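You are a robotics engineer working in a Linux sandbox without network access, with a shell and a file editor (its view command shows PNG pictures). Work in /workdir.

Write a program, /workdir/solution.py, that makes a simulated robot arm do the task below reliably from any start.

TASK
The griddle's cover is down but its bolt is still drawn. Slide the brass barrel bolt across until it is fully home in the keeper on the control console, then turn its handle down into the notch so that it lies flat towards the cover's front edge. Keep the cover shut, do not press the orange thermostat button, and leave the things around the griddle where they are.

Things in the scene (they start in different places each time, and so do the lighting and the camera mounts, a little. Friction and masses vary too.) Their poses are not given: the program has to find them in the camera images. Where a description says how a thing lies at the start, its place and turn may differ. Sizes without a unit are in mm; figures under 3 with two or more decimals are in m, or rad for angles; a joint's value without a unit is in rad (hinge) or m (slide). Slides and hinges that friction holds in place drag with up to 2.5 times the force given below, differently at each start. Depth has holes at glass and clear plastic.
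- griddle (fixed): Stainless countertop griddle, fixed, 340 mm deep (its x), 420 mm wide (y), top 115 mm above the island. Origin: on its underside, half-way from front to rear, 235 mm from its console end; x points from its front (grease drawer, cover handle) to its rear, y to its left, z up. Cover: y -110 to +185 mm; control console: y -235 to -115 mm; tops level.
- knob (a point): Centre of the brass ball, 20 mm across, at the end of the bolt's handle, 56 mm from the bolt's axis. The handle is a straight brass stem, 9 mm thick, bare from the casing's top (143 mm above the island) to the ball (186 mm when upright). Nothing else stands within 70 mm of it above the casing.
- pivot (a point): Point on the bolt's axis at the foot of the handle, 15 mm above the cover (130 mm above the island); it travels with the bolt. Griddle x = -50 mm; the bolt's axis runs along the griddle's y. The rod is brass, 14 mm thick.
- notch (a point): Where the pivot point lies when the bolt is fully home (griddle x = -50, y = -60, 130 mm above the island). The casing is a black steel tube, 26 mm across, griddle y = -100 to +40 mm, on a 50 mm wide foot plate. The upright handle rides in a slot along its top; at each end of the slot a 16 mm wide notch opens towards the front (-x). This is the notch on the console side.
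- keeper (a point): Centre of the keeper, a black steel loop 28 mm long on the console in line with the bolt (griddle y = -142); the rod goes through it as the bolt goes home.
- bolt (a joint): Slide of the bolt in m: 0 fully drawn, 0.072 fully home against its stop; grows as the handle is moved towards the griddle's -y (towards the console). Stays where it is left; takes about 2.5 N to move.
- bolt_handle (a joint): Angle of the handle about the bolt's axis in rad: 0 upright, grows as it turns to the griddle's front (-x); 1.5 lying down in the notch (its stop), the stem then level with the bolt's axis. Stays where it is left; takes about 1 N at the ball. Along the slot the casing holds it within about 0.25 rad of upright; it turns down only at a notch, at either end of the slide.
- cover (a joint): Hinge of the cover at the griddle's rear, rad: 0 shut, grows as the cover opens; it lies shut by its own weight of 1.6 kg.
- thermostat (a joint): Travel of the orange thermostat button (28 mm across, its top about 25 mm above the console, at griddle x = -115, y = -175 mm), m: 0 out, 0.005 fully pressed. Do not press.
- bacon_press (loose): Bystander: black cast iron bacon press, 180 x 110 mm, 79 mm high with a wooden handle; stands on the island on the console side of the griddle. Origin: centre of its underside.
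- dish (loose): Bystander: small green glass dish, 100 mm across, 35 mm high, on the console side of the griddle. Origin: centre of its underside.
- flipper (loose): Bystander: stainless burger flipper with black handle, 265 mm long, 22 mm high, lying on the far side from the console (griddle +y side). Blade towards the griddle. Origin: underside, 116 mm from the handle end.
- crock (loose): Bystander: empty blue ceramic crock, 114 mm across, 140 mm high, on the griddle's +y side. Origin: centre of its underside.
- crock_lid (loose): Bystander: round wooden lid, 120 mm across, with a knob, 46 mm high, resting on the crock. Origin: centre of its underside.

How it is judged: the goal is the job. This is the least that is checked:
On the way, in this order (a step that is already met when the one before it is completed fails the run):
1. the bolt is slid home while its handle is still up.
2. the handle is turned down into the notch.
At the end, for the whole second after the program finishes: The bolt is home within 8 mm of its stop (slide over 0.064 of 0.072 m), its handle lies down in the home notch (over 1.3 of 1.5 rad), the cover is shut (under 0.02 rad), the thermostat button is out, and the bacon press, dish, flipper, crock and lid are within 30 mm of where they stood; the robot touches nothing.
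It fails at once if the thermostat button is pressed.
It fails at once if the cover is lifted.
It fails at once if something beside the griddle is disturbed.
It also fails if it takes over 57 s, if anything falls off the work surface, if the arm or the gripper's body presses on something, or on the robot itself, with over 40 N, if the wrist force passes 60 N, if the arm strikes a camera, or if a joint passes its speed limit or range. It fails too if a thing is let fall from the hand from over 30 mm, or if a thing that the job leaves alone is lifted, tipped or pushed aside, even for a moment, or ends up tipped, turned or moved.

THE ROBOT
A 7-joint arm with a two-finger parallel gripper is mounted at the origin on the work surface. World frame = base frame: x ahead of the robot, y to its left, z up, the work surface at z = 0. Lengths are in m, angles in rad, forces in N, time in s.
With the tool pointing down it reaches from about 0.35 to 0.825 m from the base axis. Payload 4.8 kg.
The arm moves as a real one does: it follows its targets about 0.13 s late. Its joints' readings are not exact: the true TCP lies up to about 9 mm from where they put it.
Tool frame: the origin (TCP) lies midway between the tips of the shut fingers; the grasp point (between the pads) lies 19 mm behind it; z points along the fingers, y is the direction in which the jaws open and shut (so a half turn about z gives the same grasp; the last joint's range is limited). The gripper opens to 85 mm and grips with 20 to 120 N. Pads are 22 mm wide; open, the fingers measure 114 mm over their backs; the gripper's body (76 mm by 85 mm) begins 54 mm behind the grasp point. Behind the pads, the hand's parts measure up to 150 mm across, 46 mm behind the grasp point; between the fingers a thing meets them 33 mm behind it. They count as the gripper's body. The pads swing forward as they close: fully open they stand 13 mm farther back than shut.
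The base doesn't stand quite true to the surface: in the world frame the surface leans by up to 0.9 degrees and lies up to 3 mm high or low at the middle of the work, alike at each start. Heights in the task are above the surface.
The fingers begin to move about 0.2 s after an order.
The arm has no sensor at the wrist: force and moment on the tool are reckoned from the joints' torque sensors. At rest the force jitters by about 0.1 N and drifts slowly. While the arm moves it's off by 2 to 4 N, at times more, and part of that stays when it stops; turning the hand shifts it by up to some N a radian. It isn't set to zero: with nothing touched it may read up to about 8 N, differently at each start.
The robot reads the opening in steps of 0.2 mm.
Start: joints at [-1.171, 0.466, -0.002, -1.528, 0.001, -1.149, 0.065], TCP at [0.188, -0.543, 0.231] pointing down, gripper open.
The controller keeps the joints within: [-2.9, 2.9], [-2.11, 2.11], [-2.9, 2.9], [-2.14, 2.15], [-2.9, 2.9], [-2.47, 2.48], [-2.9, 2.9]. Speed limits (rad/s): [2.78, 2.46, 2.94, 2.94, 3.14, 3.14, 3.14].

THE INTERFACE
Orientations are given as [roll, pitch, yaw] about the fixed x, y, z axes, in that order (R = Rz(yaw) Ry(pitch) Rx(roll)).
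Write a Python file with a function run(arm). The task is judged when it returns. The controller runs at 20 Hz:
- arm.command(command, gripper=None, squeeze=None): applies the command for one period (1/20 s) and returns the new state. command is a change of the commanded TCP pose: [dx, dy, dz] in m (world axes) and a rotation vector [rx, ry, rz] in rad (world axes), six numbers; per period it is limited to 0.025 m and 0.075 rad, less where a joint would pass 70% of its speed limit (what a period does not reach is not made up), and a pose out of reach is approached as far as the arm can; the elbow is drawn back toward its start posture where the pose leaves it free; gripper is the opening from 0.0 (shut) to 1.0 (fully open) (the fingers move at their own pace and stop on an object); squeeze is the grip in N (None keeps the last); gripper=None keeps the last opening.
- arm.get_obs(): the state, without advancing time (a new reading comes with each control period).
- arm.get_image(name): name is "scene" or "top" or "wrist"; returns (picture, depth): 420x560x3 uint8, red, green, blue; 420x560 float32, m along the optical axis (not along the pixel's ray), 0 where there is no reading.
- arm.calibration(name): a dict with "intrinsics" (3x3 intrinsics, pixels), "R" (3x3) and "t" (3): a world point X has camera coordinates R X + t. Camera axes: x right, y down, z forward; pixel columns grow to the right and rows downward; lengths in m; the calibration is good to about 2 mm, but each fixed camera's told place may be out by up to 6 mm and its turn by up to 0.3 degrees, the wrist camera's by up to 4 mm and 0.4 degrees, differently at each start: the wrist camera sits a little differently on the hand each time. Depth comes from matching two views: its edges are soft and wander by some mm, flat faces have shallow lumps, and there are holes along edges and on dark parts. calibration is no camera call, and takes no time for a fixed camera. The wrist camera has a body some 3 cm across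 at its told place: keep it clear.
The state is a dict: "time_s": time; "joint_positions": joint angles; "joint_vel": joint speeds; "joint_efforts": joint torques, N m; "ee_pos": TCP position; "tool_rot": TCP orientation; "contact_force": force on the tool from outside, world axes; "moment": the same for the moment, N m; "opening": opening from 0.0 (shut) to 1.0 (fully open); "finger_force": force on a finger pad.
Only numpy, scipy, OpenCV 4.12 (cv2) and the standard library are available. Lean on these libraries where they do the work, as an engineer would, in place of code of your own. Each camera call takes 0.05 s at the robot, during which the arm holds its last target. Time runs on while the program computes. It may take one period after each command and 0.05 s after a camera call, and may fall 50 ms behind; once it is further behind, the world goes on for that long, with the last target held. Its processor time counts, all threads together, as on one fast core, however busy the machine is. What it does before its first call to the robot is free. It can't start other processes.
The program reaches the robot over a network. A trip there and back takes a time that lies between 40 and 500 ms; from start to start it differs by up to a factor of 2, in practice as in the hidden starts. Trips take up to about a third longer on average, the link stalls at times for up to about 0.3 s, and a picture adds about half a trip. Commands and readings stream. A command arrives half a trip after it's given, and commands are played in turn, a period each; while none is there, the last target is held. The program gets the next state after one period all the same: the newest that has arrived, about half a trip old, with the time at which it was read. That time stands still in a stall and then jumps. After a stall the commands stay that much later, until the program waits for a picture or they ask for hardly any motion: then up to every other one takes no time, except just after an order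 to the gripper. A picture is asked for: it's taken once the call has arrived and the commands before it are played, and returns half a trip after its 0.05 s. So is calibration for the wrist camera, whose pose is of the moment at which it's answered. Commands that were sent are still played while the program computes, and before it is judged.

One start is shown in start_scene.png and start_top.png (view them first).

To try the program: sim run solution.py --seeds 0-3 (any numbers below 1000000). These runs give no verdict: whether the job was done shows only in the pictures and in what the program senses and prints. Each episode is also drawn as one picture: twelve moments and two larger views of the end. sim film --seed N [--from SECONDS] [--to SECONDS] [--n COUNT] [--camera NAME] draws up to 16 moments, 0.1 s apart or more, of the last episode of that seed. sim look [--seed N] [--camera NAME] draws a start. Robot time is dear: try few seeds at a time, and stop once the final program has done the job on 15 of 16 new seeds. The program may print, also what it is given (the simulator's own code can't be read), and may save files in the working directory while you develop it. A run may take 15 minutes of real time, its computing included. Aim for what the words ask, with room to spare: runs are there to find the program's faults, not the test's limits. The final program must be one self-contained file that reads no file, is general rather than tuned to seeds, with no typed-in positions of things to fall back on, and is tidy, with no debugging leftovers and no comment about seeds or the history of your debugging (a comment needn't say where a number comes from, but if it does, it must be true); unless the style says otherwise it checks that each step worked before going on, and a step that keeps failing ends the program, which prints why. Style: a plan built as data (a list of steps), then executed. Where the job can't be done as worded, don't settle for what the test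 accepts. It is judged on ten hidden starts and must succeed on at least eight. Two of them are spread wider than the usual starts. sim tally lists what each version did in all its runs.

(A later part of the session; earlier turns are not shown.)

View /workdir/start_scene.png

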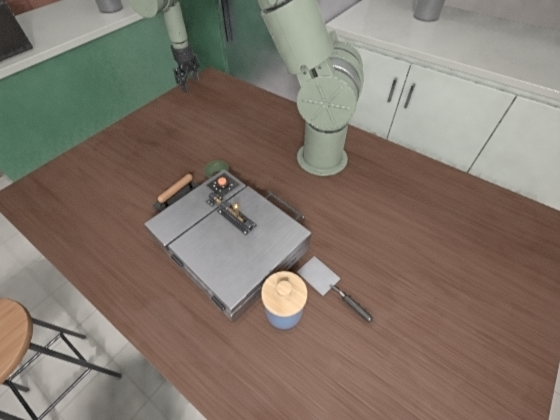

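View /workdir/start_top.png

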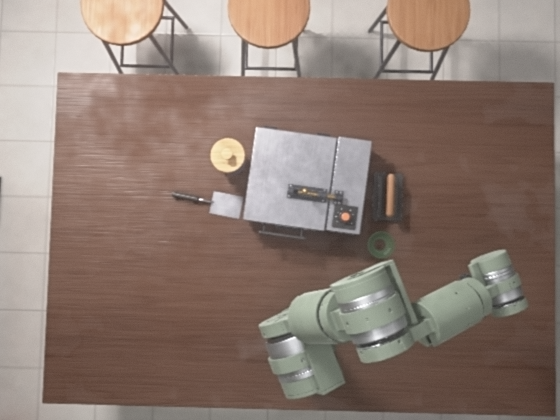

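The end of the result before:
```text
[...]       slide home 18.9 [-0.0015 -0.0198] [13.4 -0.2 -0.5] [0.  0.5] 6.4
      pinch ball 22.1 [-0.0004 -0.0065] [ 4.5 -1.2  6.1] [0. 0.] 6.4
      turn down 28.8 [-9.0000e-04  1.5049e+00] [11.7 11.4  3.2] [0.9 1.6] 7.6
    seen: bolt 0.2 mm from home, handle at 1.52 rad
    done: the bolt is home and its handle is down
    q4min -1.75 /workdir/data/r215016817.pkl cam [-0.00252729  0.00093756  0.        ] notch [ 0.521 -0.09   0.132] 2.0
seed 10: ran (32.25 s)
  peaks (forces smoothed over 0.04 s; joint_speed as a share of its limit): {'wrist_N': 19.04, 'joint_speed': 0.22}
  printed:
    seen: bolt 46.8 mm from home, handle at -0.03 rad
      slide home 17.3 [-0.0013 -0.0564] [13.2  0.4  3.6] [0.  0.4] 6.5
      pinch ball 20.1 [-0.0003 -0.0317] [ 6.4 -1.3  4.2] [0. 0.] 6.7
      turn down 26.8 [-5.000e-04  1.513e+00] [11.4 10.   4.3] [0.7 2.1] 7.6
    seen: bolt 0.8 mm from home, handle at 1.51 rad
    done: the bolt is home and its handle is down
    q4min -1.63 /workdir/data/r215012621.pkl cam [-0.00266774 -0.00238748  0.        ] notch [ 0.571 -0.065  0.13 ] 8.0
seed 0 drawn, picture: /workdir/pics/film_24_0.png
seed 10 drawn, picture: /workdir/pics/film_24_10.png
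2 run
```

```bash
cd /workdir; sed -n 1,70p solution.py; sed -n '/^class Job/,$p' solution.py; awk 'length>110' solution.py
```

```text
"""Slide the griddle's barrel bolt home and turn its handle down into the notch.

The fixed cameras find the griddle; the wrist camera then measures the bolt. The hand straddles
the ball with its jaws along the bolt's axis, which serves for both motions. For the slide the jaws
stay loose and one pad pushes, so that the hand cannot pull the cover up. For the turn they pinch
lightly and the ball swivels between the pads. Both stops are found by feel, and the wrist camera
checks the result.

Lengths are in m, angles in rad, forces in N, times in s. PLAN, at the end, lists the steps.
"""
from dataclasses import dataclass
from typing import Callable

import cv2
import numpy as np
from scipy.optimize import least_squares
from scipy.spatial.transform import Rotation

# The griddle, in its own frame.
TOP_HEIGHT = 0.115
TOP_SIZE = (0.340, 0.420)
TOP_CENTRE = np.array([0.0, -0.025, 0.0])
BUTTON = np.array([-0.115, -0.175, 0.140])
NOTCH = np.array([-0.050, -0.060, 0.130])

# The bolt, in the notch frame: the griddle's axes, with the origin at NOTCH.
AXIS_HEIGHT = NOTCH[2] - TOP_HEIGHT
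TUBE_RADIUS = 0.013
CLOSED_TUBE = ((-0.096, -0.068), (-0.040, -0.008), (0.080, 0.100))  # y: keeper, casing's ends
STROKE = 0.072
HANDLE_LENGTH = 0.056
HANDLE_STOP = 1.5
BALL_RADIUS = 0.010
OFF_NOTCH = 0.004  # with a wider gap to home the stem cannot enter the notch

# The robot.
PERIOD = 0.05
FULL_OPENING = 0.085
PAD_HALF_WIDTH = 0.011
SQUEEZE = 20.0

# How the job is done.
LEAN = 0.2  # fingers towards the griddle's front: keeps the elbow off its limit close to the base
TOOL_AXES = Rotation.from_euler("xy", [np.pi, LEAN]).as_matrix()  # in the notch frame
TRAVEL_HEIGHT = 0.29
VIEW_POINT = np.array([-0.020, 0.020, 0.100])  # TCP in the notch frame while looking
APPROACH_OPENING = 0.045
PINCH_DEPTH = 0.010  # of the ball's centre behind the TCP; the tips then clear the cover
LOOSE_OPENING = 0.0204
EASED_OPENING = 0.032
PINCH_OPENINGS = (0.0190, 0.0186, 0.0182)
PINCH_FORCE = 5.0  # enough to turn the handle, yet the ball slips before anything is strained
YIELD_RATE = 0.00025  # m/s per N of unwanted force across the path
YIELD_RANGE = ((-0.008, -0.004), (0.004, 0.004))  # least and most: along the bolt, along the handle
FORCE_NOISE = 3.0
HOLD_HOME_FORCE = 10.0  # keeps the bolt on its stop while the handle turns
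CREEP_GAP = 0.002
CREEP_TIME = 7.0
GREATEST_DRAG = 7.0
STOP_FORCE = 5.0  # rise in force that shows that a stop is reached
STOP_FLEX = 0.001  # how far the TCP is past the ball's centre once the stop is felt
JAM_FORCE = 40.0
UPRIGHT_TOLERANCE = 0.08
HOME_TOLERANCE = 0.003
DOWN_TOLERANCE = 0.1
ATTEMPTS = 3


class StepFailed(Exception):
    """A step did not have its intended result."""
class Job:
    """What is known so far, and the steps' actions and checks."""

    def __init__(self, arm):
        self.arm = arm
        self.hand = Hand(arm)
        self.notch = None
        self.camera_error = None
        # The ball's place: as last seen or, while it is pinched, as commanded.
        self.gap = self.angle = None
        # How far the hand has given way to force, along the bolt and along the handle.
        self.give = np.zeros(2)
        self.near_ball = False

    @property
    def tool_axes(self):
        return self.notch.axes @ TOOL_AXES

    @property
    def pinch_position(self):
        ball = ball_position(self.gap + self.give[0], self.angle, HANDLE_LENGTH + self.give[1])
        return self.notch.to_world(ball + PINCH_DEPTH * TOOL_AXES[:, 2])

    def felt_place(self):
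        """(gap, angle) of the pinched ball, from the measured TCP."""
        x, y, z = self.notch.to_local(self.hand.tool.origin) - PINCH_DEPTH * TOOL_AXES[:, 2]
        return y, np.arctan2(-x, z)

    def felt_load(self):
        """Force on the hand: against sliding home, against turning down, and out along the handle."""
        x, y, z = self.hand.force @ self.notch.axes
        sine, cosine = np.sin(self.angle), np.cos(self.angle)
        return np.array([y, x * cosine + z * sine, z * cosine - x * sine])

    def guide(self, gap, angle, hold_home):
        """One period of carrying the ball, giving way to force across the path."""
        on_stop, _, outward = self.felt_load()
        unwanted = np.array([on_stop - HOLD_HOME_FORCE if hold_home else 0.0,
                             outward - np.clip(outward, -FORCE_NOISE, FORCE_NOISE)])
        self.give = np.clip(self.give + YIELD_RATE * PERIOD * unwanted, *YIELD_RANGE)
        self.gap, self.angle = gap, angle
        self.hand.step(self.pinch_position)
        self.hand.require_unjammed()

    def carry(self, gap, angle, speed, hold_home=False):
        start = np.array([self.gap, self.angle])
        change = [gap, angle] - start
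        for share in soft_ramp(np.linalg.norm(change * [1.0, HANDLE_LENGTH]) / speed):
            self.guide(*(start + share * change), hold_home)

    def feel_for_stop(self, gap_rate=0.0, angle_rate=0.0):
        """Creep on, sliding or turning, until the resistance has risen for three periods."""
        turning = angle_rate != 0.0
        direction = 1 if turning else 0
        self.hand.catch_up()
        drag = np.clip(self.felt_load()[direction], FORCE_NOISE, GREATEST_DRAG)
        pressed = 0
        for _ in range(round(CREEP_TIME / PERIOD)):
            self.guide(self.gap + gap_rate * PERIOD, self.angle + angle_rate * PERIOD, hold_home=turning)
            pressed = pressed + 1 if self.felt_load()[direction] > drag + STOP_FORCE else 0
            if pressed == 3:
                return
            gap, angle = self.felt_place()
            if gap < -2 * OFF_NOTCH or angle > HANDLE_STOP + 1.5 * DOWN_TOLERANCE:
                break
        raise StepFailed("no stop was felt")

    def set_opening(self, opening):
        self.hand.order_opening(opening)
        self.hand.hold(0.4)
        self.hand.catch_up()

    # Actions

    def find_griddle(self):
        griddle = fit_griddle([capture(self.arm, camera) for camera in ("top", "scene")])
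        self.notch = Frame(griddle.to_world(NOTCH), griddle.axes)

    def go_over_bolt(self):
        hand = self.hand
        view = self.notch.to_world(VIEW_POINT)
        hand.order_opening(0.0)
        hand.move(np.r_[hand.position[:2], TRAVEL_HEIGHT], 0.15)
        hand.swing(np.r_[view[:2], TRAVEL_HEIGHT], 0.28, self.tool_axes)
        hand.move(view, 0.08)
        hand.settle()

    def measure_bolt(self):
        points, _ = capture(self.arm, "wrist")
        self.hand.hold(PERIOD)
        tool = self.hand.tool
        if self.camera_error is None:
            self.camera_error = fit_camera_error(points, tool)
        points = points - tool.axes @ self.camera_error
        notch = fit_notch(points, self.notch)
        self.gap, self.angle = fit_handle(points, notch)
        self.notch = notch
        print(f"seen: bolt {self.gap * 1000:.1f} mm from home, handle at {self.angle:.2f} rad")

    def straddle_ball(self):
        hand = self.hand
        self.give = np.zeros(2)
        self.near_ball = True
        goal = self.pinch_position
        hand.order_opening(APPROACH_OPENING)
        hand.move(np.r_[goal[:2], hand.position[2]], 0.05, self.tool_axes)
        hand.move(goal, 0.045)
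        hand.settle()
        hand.tare()

    def pinch_ball(self):
        for opening in PINCH_OPENINGS:
            self.set_opening(opening)
            if self.hand.state["finger_force"] > PINCH_FORCE:
                return

    def raise_handle(self):
        """Stand a leaning handle upright, clear of the slot's walls."""
        if self.gap > OFF_NOTCH and abs(self.angle) > UPRIGHT_TOLERANCE:
            self.pinch_ball()
            self.check_pinched()
            self.carry(self.gap, 0.0, 0.015)
            self.hand.catch_up()

    def slide_home(self):
        self.set_opening(LOOSE_OPENING)
        self.carry(min(self.gap, CREEP_GAP), self.angle, 0.02)
        self.hand.catch_up()
        lag = self.felt_place()[0] - CREEP_GAP  # under load, the joints' friction holds the arm back
        if CREEP_GAP < lag < 4 * CREEP_GAP:
            self.carry(self.gap - lag, self.angle, 0.01)
        self.feel_for_stop(gap_rate=-0.002)

    def ease_off(self):
        """Centre the opened jaws on the ball, so that the turn starts with the arm unloaded."""
        self.gap = self.felt_place()[0] + STOP_FLEX
        self.give = np.zeros(2)
        self.hand.order_opening(EASED_OPENING)
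        self.hand.move(self.pinch_position, 0.01)
        self.hand.settle()
        self.hand.tare()

    def turn_down(self):
        self.carry(self.gap, HANDLE_STOP - 0.03, 0.022, hold_home=True)
        self.feel_for_stop(angle_rate=0.06)

    def withdraw(self):
        """Let go of the ball and return to the viewpoint."""
        hand = self.hand
        view = self.notch.to_world(VIEW_POINT)
        self.set_opening(APPROACH_OPENING)
        hand.move(np.r_[hand.position[:2], view[2]], 0.09)
        self.near_ball = False
        hand.order_opening(FULL_OPENING)
        hand.move(view, 0.06)
        hand.settle()

    # Checks

    def check_at_viewpoint(self):
        self.hand.require_arrived(0.006)

    def check_at_ball(self):
        self.hand.require_arrived(0.004)

    def check_pinched(self):
        require(self.hand.state["finger_force"] > PINCH_FORCE / 2, "the ball is not between the pads")

    def check_felt_upright(self):
        gap, angle = self.felt_place()
        require(gap < 2 * OFF_NOTCH or abs(angle) < 2 * UPRIGHT_TOLERANCE, "the handle still leans")

    def check_felt_home(self):
        gap, _ = self.felt_place()
        require(gap < OFF_NOTCH, f"the bolt stopped {gap * 1000:.0f} mm from home")

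    def check_felt_down(self):
        _, angle = self.felt_place()
        require(angle > HANDLE_STOP - 2 * DOWN_TOLERANCE, f"the handle stopped at {angle:.2f} rad")

    def check_seen_locked(self):
        require(self.gap < HOME_TOLERANCE, "the bolt is not home")
        require(self.angle > HANDLE_STOP - DOWN_TOLERANCE, "the handle is not down")


# ------------------------------------------------------------------------------------- plan

@dataclass(frozen=True)
class Step:
    name: str
    action: Callable
    checks: tuple  # beyond those that the action makes itself
    retry_from: str  # where to resume, with the hand clear of the ball, if the step fails


PLAN = [
    Step("find griddle", Job.find_griddle, (), "find griddle"),
    Step("go over bolt", Job.go_over_bolt, (Job.check_at_viewpoint,), "go over bolt"),
    Step("measure bolt", Job.measure_bolt, (), "measure bolt"),
    Step("straddle ball", Job.straddle_ball, (Job.check_at_ball,), "measure bolt"),
    Step("raise handle", Job.raise_handle, (Job.check_felt_upright,), "measure bolt"),
    Step("slide home", Job.slide_home, (Job.check_felt_home,), "measure bolt"),
    Step("ease off", Job.ease_off, (Job.check_at_ball,), "measure bolt"),
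    Step("pinch ball", Job.pinch_ball, (Job.check_pinched,), "measure bolt"),
    Step("turn down", Job.turn_down, (Job.check_felt_down,), "measure bolt"),
    Step("withdraw", Job.withdraw, (Job.check_at_viewpoint,), "withdraw"),
    Step("look again", Job.measure_bolt, (), "look again"),
    Step("confirm", Job.check_seen_locked, (), "straddle ball"),
]


def run(arm):
    job = Job(arm)
    names = [step.name for step in PLAN]
    failures = dict.fromkeys(names, 0)
    index = 0
    while index < len(PLAN):
        step = PLAN[index]
        try:
            step.action(job)
            for check in step.checks:
                check(job)
            index += 1
        except StepFailed as reason:
            print(f"{step.name} failed: {reason}")
            failures[step.name] += 1
            try:
                if job.near_ball:
                    job.withdraw()
            except StepFailed as obstacle:
                print(f"giving up, unable to withdraw: {obstacle}")
                return
            if failures[step.name] == ATTEMPTS:
                print(f"giving up: {step.name} failed {ATTEMPTS} times")
                return
            index = names.index(step.retry_from)
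    print("done: the bolt is home and its handle is down")
```

```bash
cd /workdir; sim run solution.py --seeds 100-107
```

```text
seed 100: ran (30.24 s)
  peaks (forces smoothed over 0.04 s; joint_speed as a share of its limit): {'wrist_N': 18.44, 'joint_speed': 0.22}
  printed:
    seen: bolt 37.8 mm from home, handle at 0.06 rad
    seen: bolt -0.2 mm from home, handle at 1.52 rad
    done: the bolt is home and its handle is down
seed 101: ran (30.95 s, 0.05 s of it while the program computed)
  peaks (forces smoothed over 0.04 s; joint_speed as a share of its limit): {'wrist_N': 22.19, 'joint_speed': 0.21}
  printed:
    seen: bolt 37.9 mm from home, handle at 0.05 rad
    seen: bolt 0.5 mm from home, handle at 1.52 rad
    done: the bolt is home and its handle is down
seed 102: ran (31.52 s, 0.05 s of it while the program computed)
  peaks (forces smoothed over 0.04 s; joint_speed as a share of its limit): {'wrist_N': 20.94, 'joint_speed': 0.24}
  printed:
    seen: bolt 42.1 mm from home, handle at -0.06 rad
    seen: bolt 0.4 mm from home, handle at 1.51 rad
    done: the bolt is home and its handle is down
seed 103: ran (28.97 s, 0.06 s of it while the program computed)
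  peaks (forces smoothed over 0.04 s; joint_speed as a share of its limit): {'wrist_N': 21.44, 'joint_speed': 0.22}
  printed:
    seen: bolt 45.3 mm from home, handle at -0.06 rad
    seen: bolt 0.7 mm from home, handle at 1.52 rad
    done: the bolt is home and its handle is down
seed 104: ran (30.51 s)
  peaks (forces smoothed over 0.04 s; joint_speed as a share of its limit): {'wrist_N': 19.54, 'joint_speed': 0.22}
  printed:
    seen: bolt 42.0 mm from home, handle at -0.05 rad
    seen: bolt -0.3 mm from home, handle at 1.52 rad
    done: the bolt is home and its handle is down
seed 105: ran (31.39 s, 0.06 s of it while the program computed)
  peaks (forces smoothed over 0.04 s; joint_speed as a share of its limit): {'wrist_N': 18.71, 'joint_speed': 0.23}
  printed:
    seen: bolt 47.9 mm from home, handle at 0.07 rad
    seen: bolt 0.6 mm from home, handle at 1.51 rad
    done: the bolt is home and its handle is down
seed 106: ran (31.04 s, 0.06 s of it while the program computed)
  peaks (forces smoothed over 0.04 s; joint_speed as a share of its limit): {'wrist_N': 25.54, 'joint_speed': 0.21}
  printed:
    seen: bolt 50.9 mm from home, handle at 0.05 rad
    seen: bolt 0.5 mm from home, handle at 1.51 rad
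    done: the bolt is home and its handle is down
seed 107: ran (31.08 s, 0.05 s of it while the program computed)
  peaks (forces smoothed over 0.04 s; joint_speed as a share of its limit): {'wrist_N': 20.2, 'joint_speed': 0.23}
  printed:
    seen: bolt 37.1 mm from home, handle at 0.10 rad
    seen: bolt -0.2 mm from home, handle at 1.52 rad
    done: the bolt is home and its handle is down
seed 100 drawn, picture: /workdir/pics/film_32_100.png
seed 101 drawn, picture: /workdir/pics/film_32_101.png
seed 102 drawn, picture: /workdir/pics/film_32_102.png
seed 103 drawn, picture: /workdir/pics/film_32_103.png
seed 104 drawn, picture: /workdir/pics/film_32_104.png
seed 105 drawn, picture: /workdir/pics/film_32_105.png
seed 106 drawn, picture: /workdir/pics/film_32_106.png
seed 107 drawn, picture: /workdir/pics/film_32_107.png
8 run
```

```bash
cd /workdir; sim run solution.py --seeds 108-115; sim film --seed 106 --from 9 --to 28 --n 16 --camera wrist
```

```text
seed 108: ran (30.89 s, 0.05 s of it while the program computed)
  peaks (forces smoothed over 0.04 s; joint_speed as a share of its limit): {'wrist_N': 20.24, 'joint_speed': 0.22}
  printed:
    seen: bolt 40.0 mm from home, handle at 0.05 rad
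    seen: bolt 0.5 mm from home, handle at 1.51 rad
    done: the bolt is home and its handle is down
seed 109: ran (29.47 s, 0.05 s of it while the program computed)
  peaks (forces smoothed over 0.04 s; joint_speed as a share of its limit): {'wrist_N': 19.74, 'joint_speed': 0.23}
  printed:
    seen: bolt 50.2 mm from home, handle at -0.03 rad
    seen: bolt 0.6 mm from home, handle at 1.52 rad
    done: the bolt is home and its handle is down
seed 110: ran (31.56 s, 0.05 s of it while the program computed)
  peaks (forces smoothed over 0.04 s; joint_speed as a share of its limit): {'wrist_N': 18.34, 'joint_speed': 0.22}
  printed:
    seen: bolt 41.5 mm from home, handle at 0.02 rad
    seen: bolt 0.8 mm from home, handle at 1.51 rad
    done: the bolt is home and its handle is down
seed 111: ran (31.72 s, 0.05 s of it while the program computed)
  peaks (forces smoothed over 0.04 s; joint_speed as a share of its limit): {'wrist_N': 17.51, 'joint_speed': 0.23}
  printed:
    seen: bolt 35.8 mm from home, handle at -0.04 rad
    seen: bolt -0.9 mm from home, handle at 1.52 rad
    done: the bolt is home and its handle is down
seed 112: ran (30.71 s)
  peaks (forces smoothed over 0.04 s; joint_speed as a share of its limit): {'wrist_N': 20.08, 'joint_speed': 0.22}
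  printed:
    seen: bolt 49.7 mm from home, handle at 0.01 rad
    seen: bolt 1.5 mm from home, handle at 1.52 rad
    done: the bolt is home and its handle is down
seed 113: ran (29.9 s)
  peaks (forces smoothed over 0.04 s; joint_speed as a share of its limit): {'wrist_N': 19.71, 'joint_speed': 0.22}
  printed:
    seen: bolt 49.3 mm from home, handle at 0.01 rad
    seen: bolt -0.7 mm from home, handle at 1.52 rad
    done: the bolt is home and its handle is down
seed 114: ran (29.81 s)
  peaks (forces smoothed over 0.04 s; joint_speed as a share of its limit): {'wrist_N': 18.5, 'joint_speed': 0.21}
  printed:
    seen: bolt 46.0 mm from home, handle at 0.02 rad
    seen: bolt -0.1 mm from home, handle at 1.52 rad
    done: the bolt is home and its handle is down
seed 115: ran (32.51 s)
  peaks (forces smoothed over 0.04 s; joint_speed as a share of its limit): {'wrist_N': 19.2, 'joint_speed': 0.23}
  printed:
    seen: bolt 51.5 mm from home, handle at -0.10 rad
    seen: bolt -0.6 mm from home, handle at 1.52 rad
    done: the bolt is home and its handle is down
seed 108 drawn, picture: /workdir/pics/film_40_108.png
seed 109 drawn, picture: /workdir/pics/film_40_109.png
seed 110 drawn, picture: /workdir/pics/film_40_110.png
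seed 111 drawn, picture: /workdir/pics/film_40_111.png
seed 112 drawn, picture: /workdir/pics/film_40_112.png
seed 113 drawn, picture: /workdir/pics/film_40_113.png
seed 114 drawn, picture: /workdir/pics/film_40_114.png
seed 115 drawn, picture: /workdir/pics/film_40_115.png
8 run
picture: /workdir/pics/part_0_106.png
```

View /workdir/pics/part_0_106.png

```bash
cd /workdir; python3 -c "
import cv2,glob,numpy as np
fs=sorted(glob.glob('pics/film_*_1[01][0-9].png'),key=lambda f:f[-7:])
T=[]
for f in fs:
    im=cv2.imread(f);T.append(cv2.resize(im[675:,:600],(400,300)))
cv2.imwrite('pics/a.png',np.vstack([np.hstack(T[i:i+4]) for i in range(0,16,4)]))
T=[]
for f in fs:
    im=cv2.imread(f);a=im[:225,:300];b=im[450:675,900:]
    T.append(cv2.resize(np.hstack([a[50:200,50:240],b[50:200,50:240]]),None,fx=1.2,fy=1.2))
cv2.imwrite('pics/b.png',np.vstack([np.hstack(T[i:i+4]) for i in range(0,16,4)]))
"; sim tally solution.py
```

View /workdir/pics/a.png

View /workdir/pics/b.png

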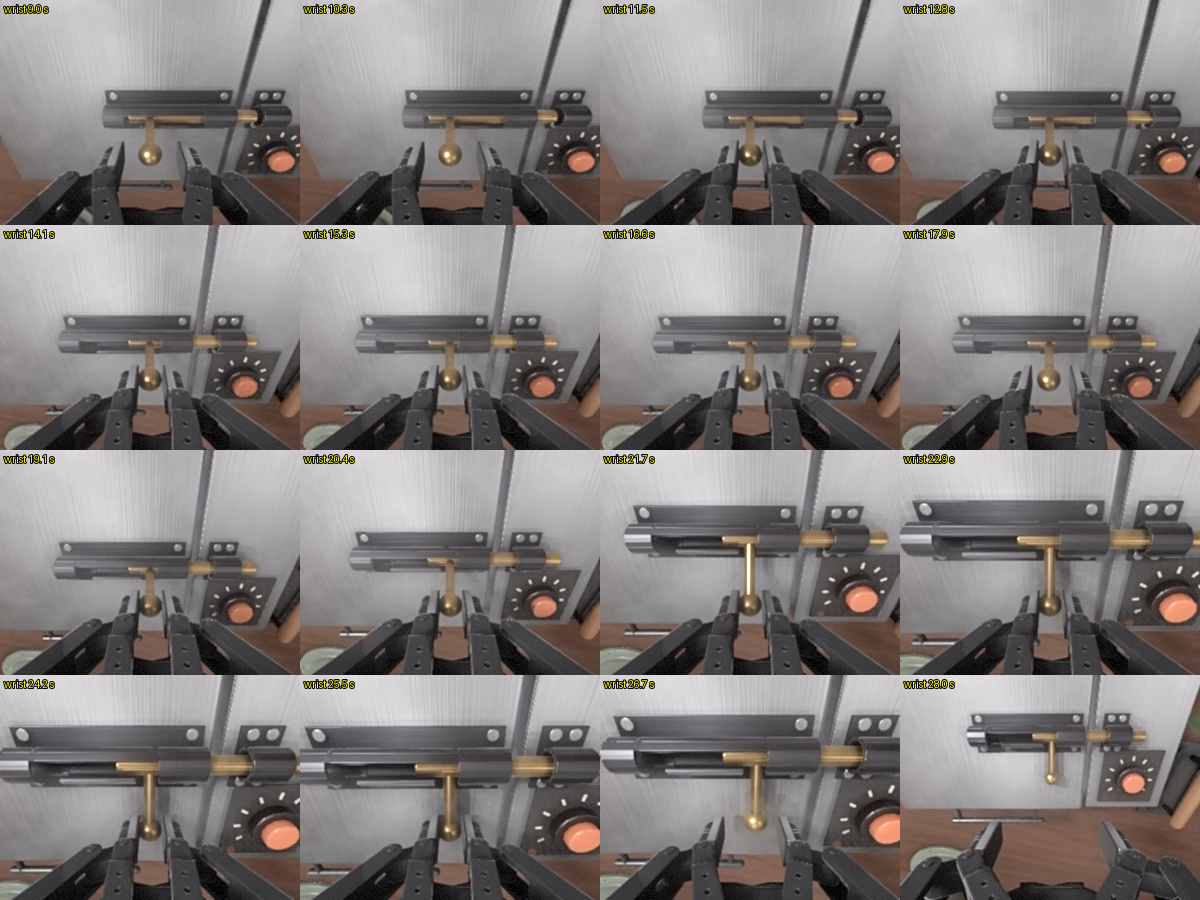

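```text
version 1, probe.py: 4 runs, on seeds 0-3; peak wrist force 0 N, highest fall 0 mm, largest shift of a thing to be left alone 0 mm
version 2, t.py: 3 runs, on seeds 0-2; peak wrist force 2 N, highest fall 0 mm, largest shift of a thing to be left alone 0 mm
version 3, t.py: 2 runs, on seeds 2-3; peak wrist force 26 N, highest fall 0 mm, largest shift of a thing to be left alone 0 mm
version 4, t.py: 2 runs, on seeds 2-3; peak wrist force 31 N, highest fall 0 mm, largest shift of a thing to be left alone 0 mm
version 5, t.py: 3 runs, on seeds 2-4; peak wrist force 26 N, highest fall 0 mm, largest shift of a thing to be left alone 0 mm
version 6, t.py: 4 runs, on seeds 5-8; peak wrist force 34 N, highest fall 0 mm, largest shift of a thing to be left alone 0 mm
version 7, t.py: 4 runs, on seeds 6-7,9-10; peak wrist force 20 N, highest fall 0 mm, largest shift of a thing to be left alone 0 mm
version 8, t.py: 2 runs, on seeds 0,10; peak wrist force 21 N, highest fall 0 mm, largest shift of a thing to be left alone 0 mm
version 9, solution.py as it stands: 16 runs, on seeds 100-115; peak wrist force 26 N, highest fall 0 mm, largest shift of a thing to be left alone 0 mm
```

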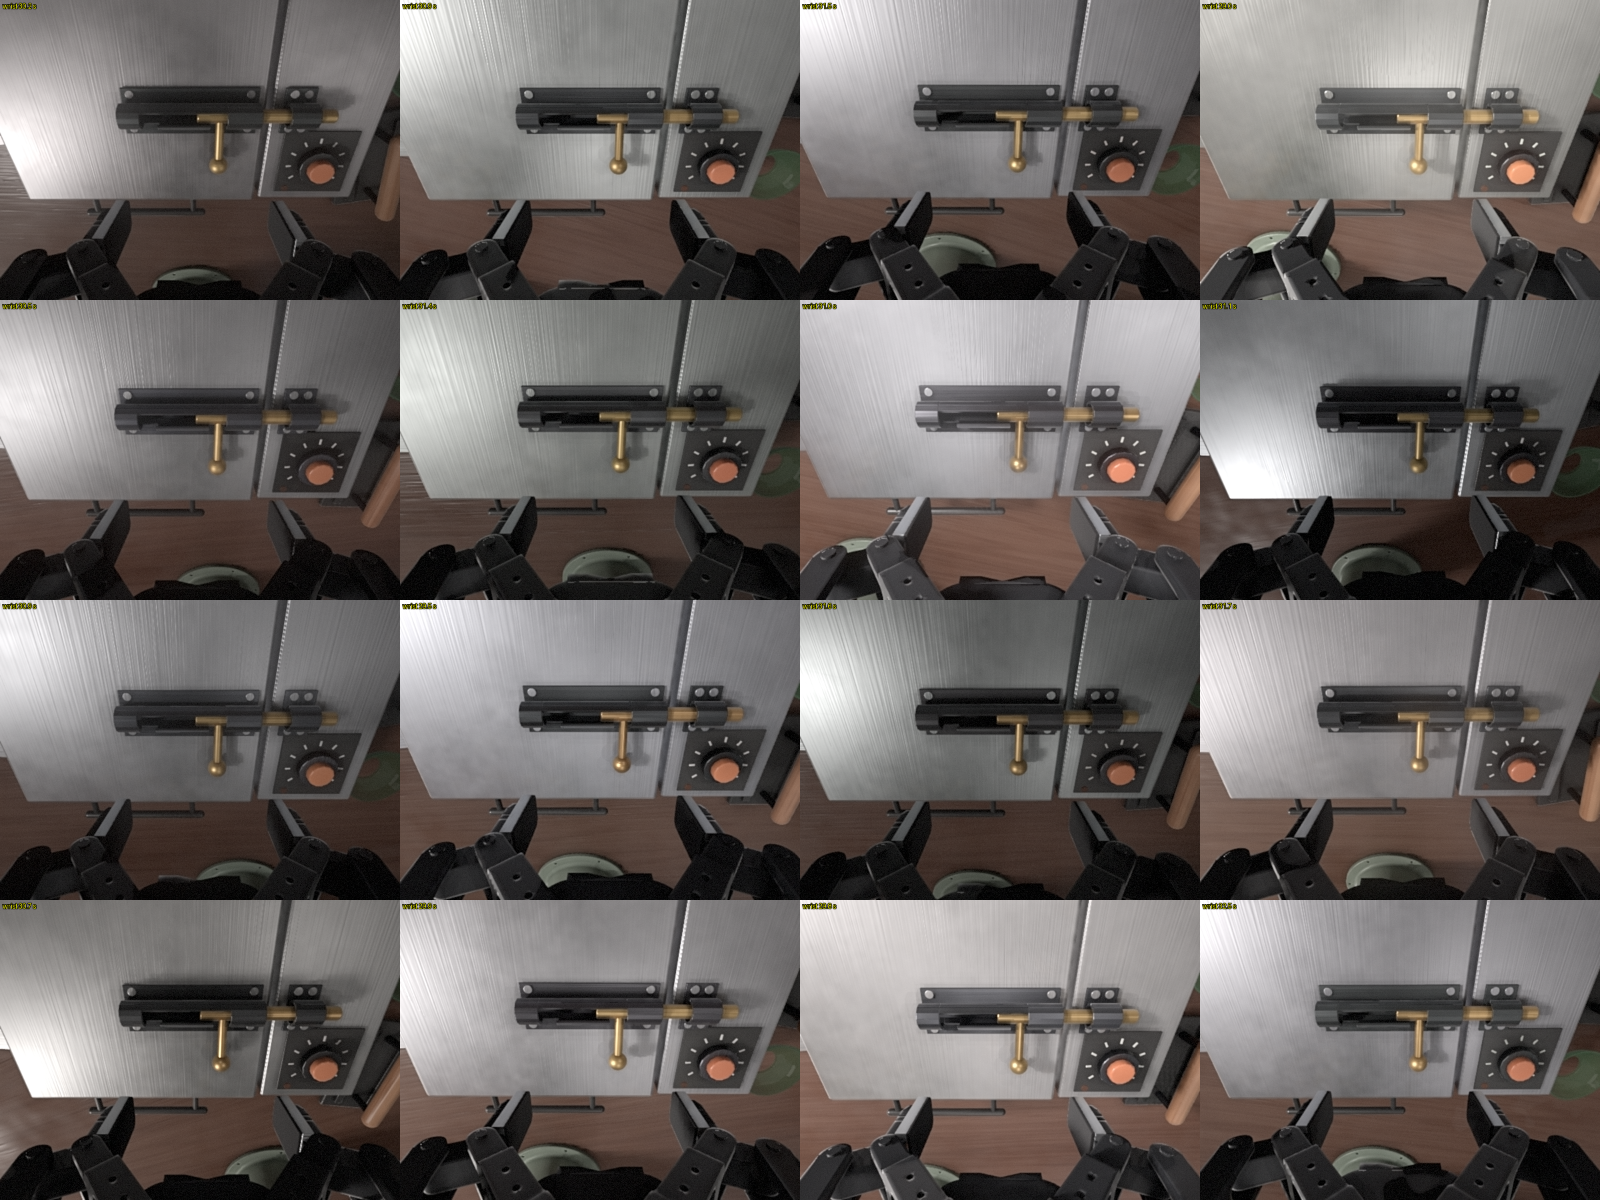

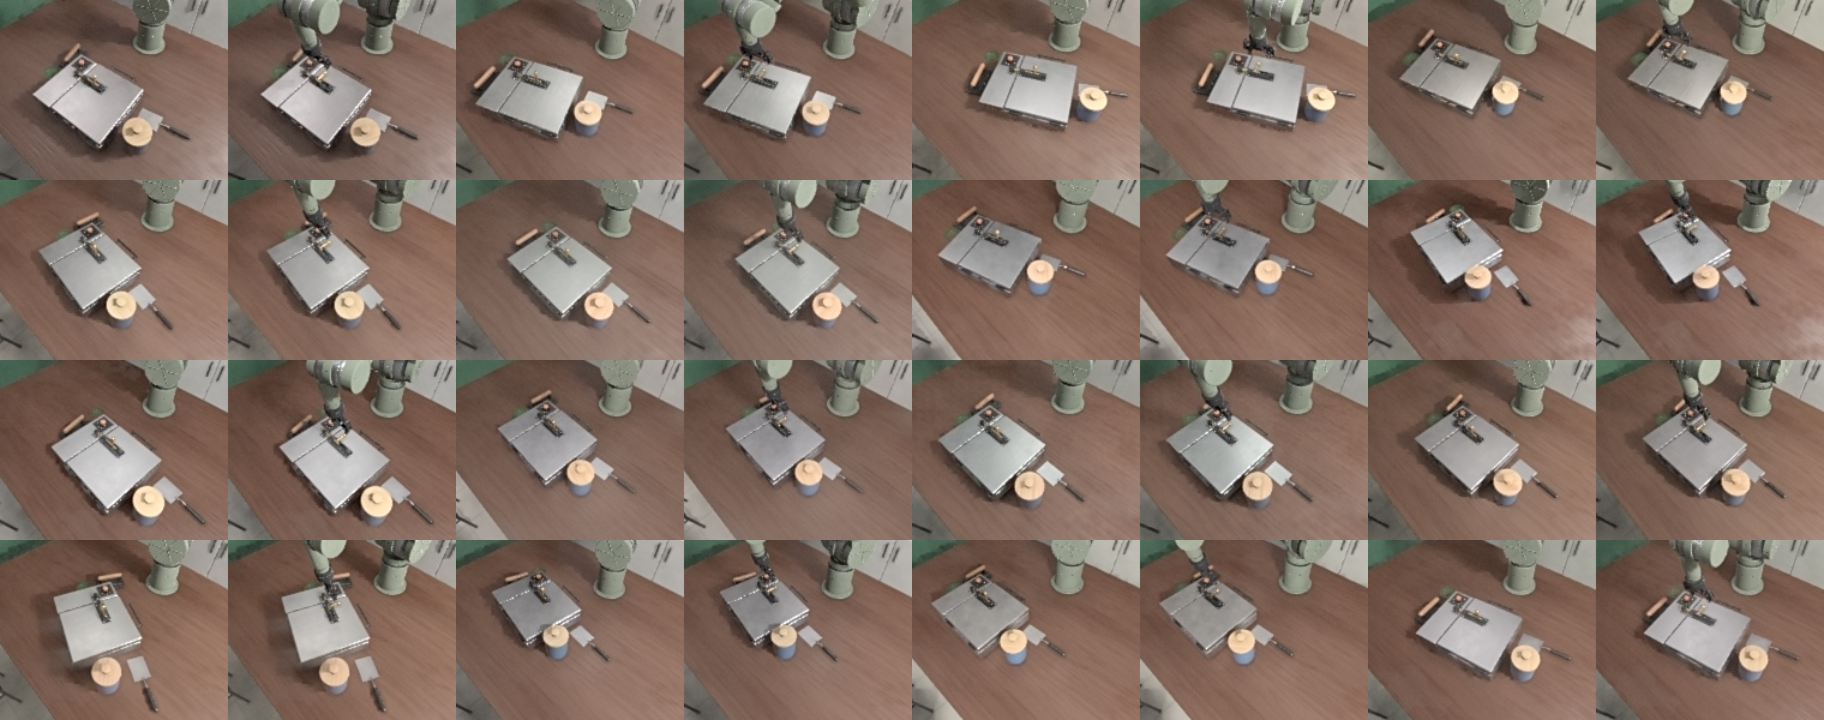

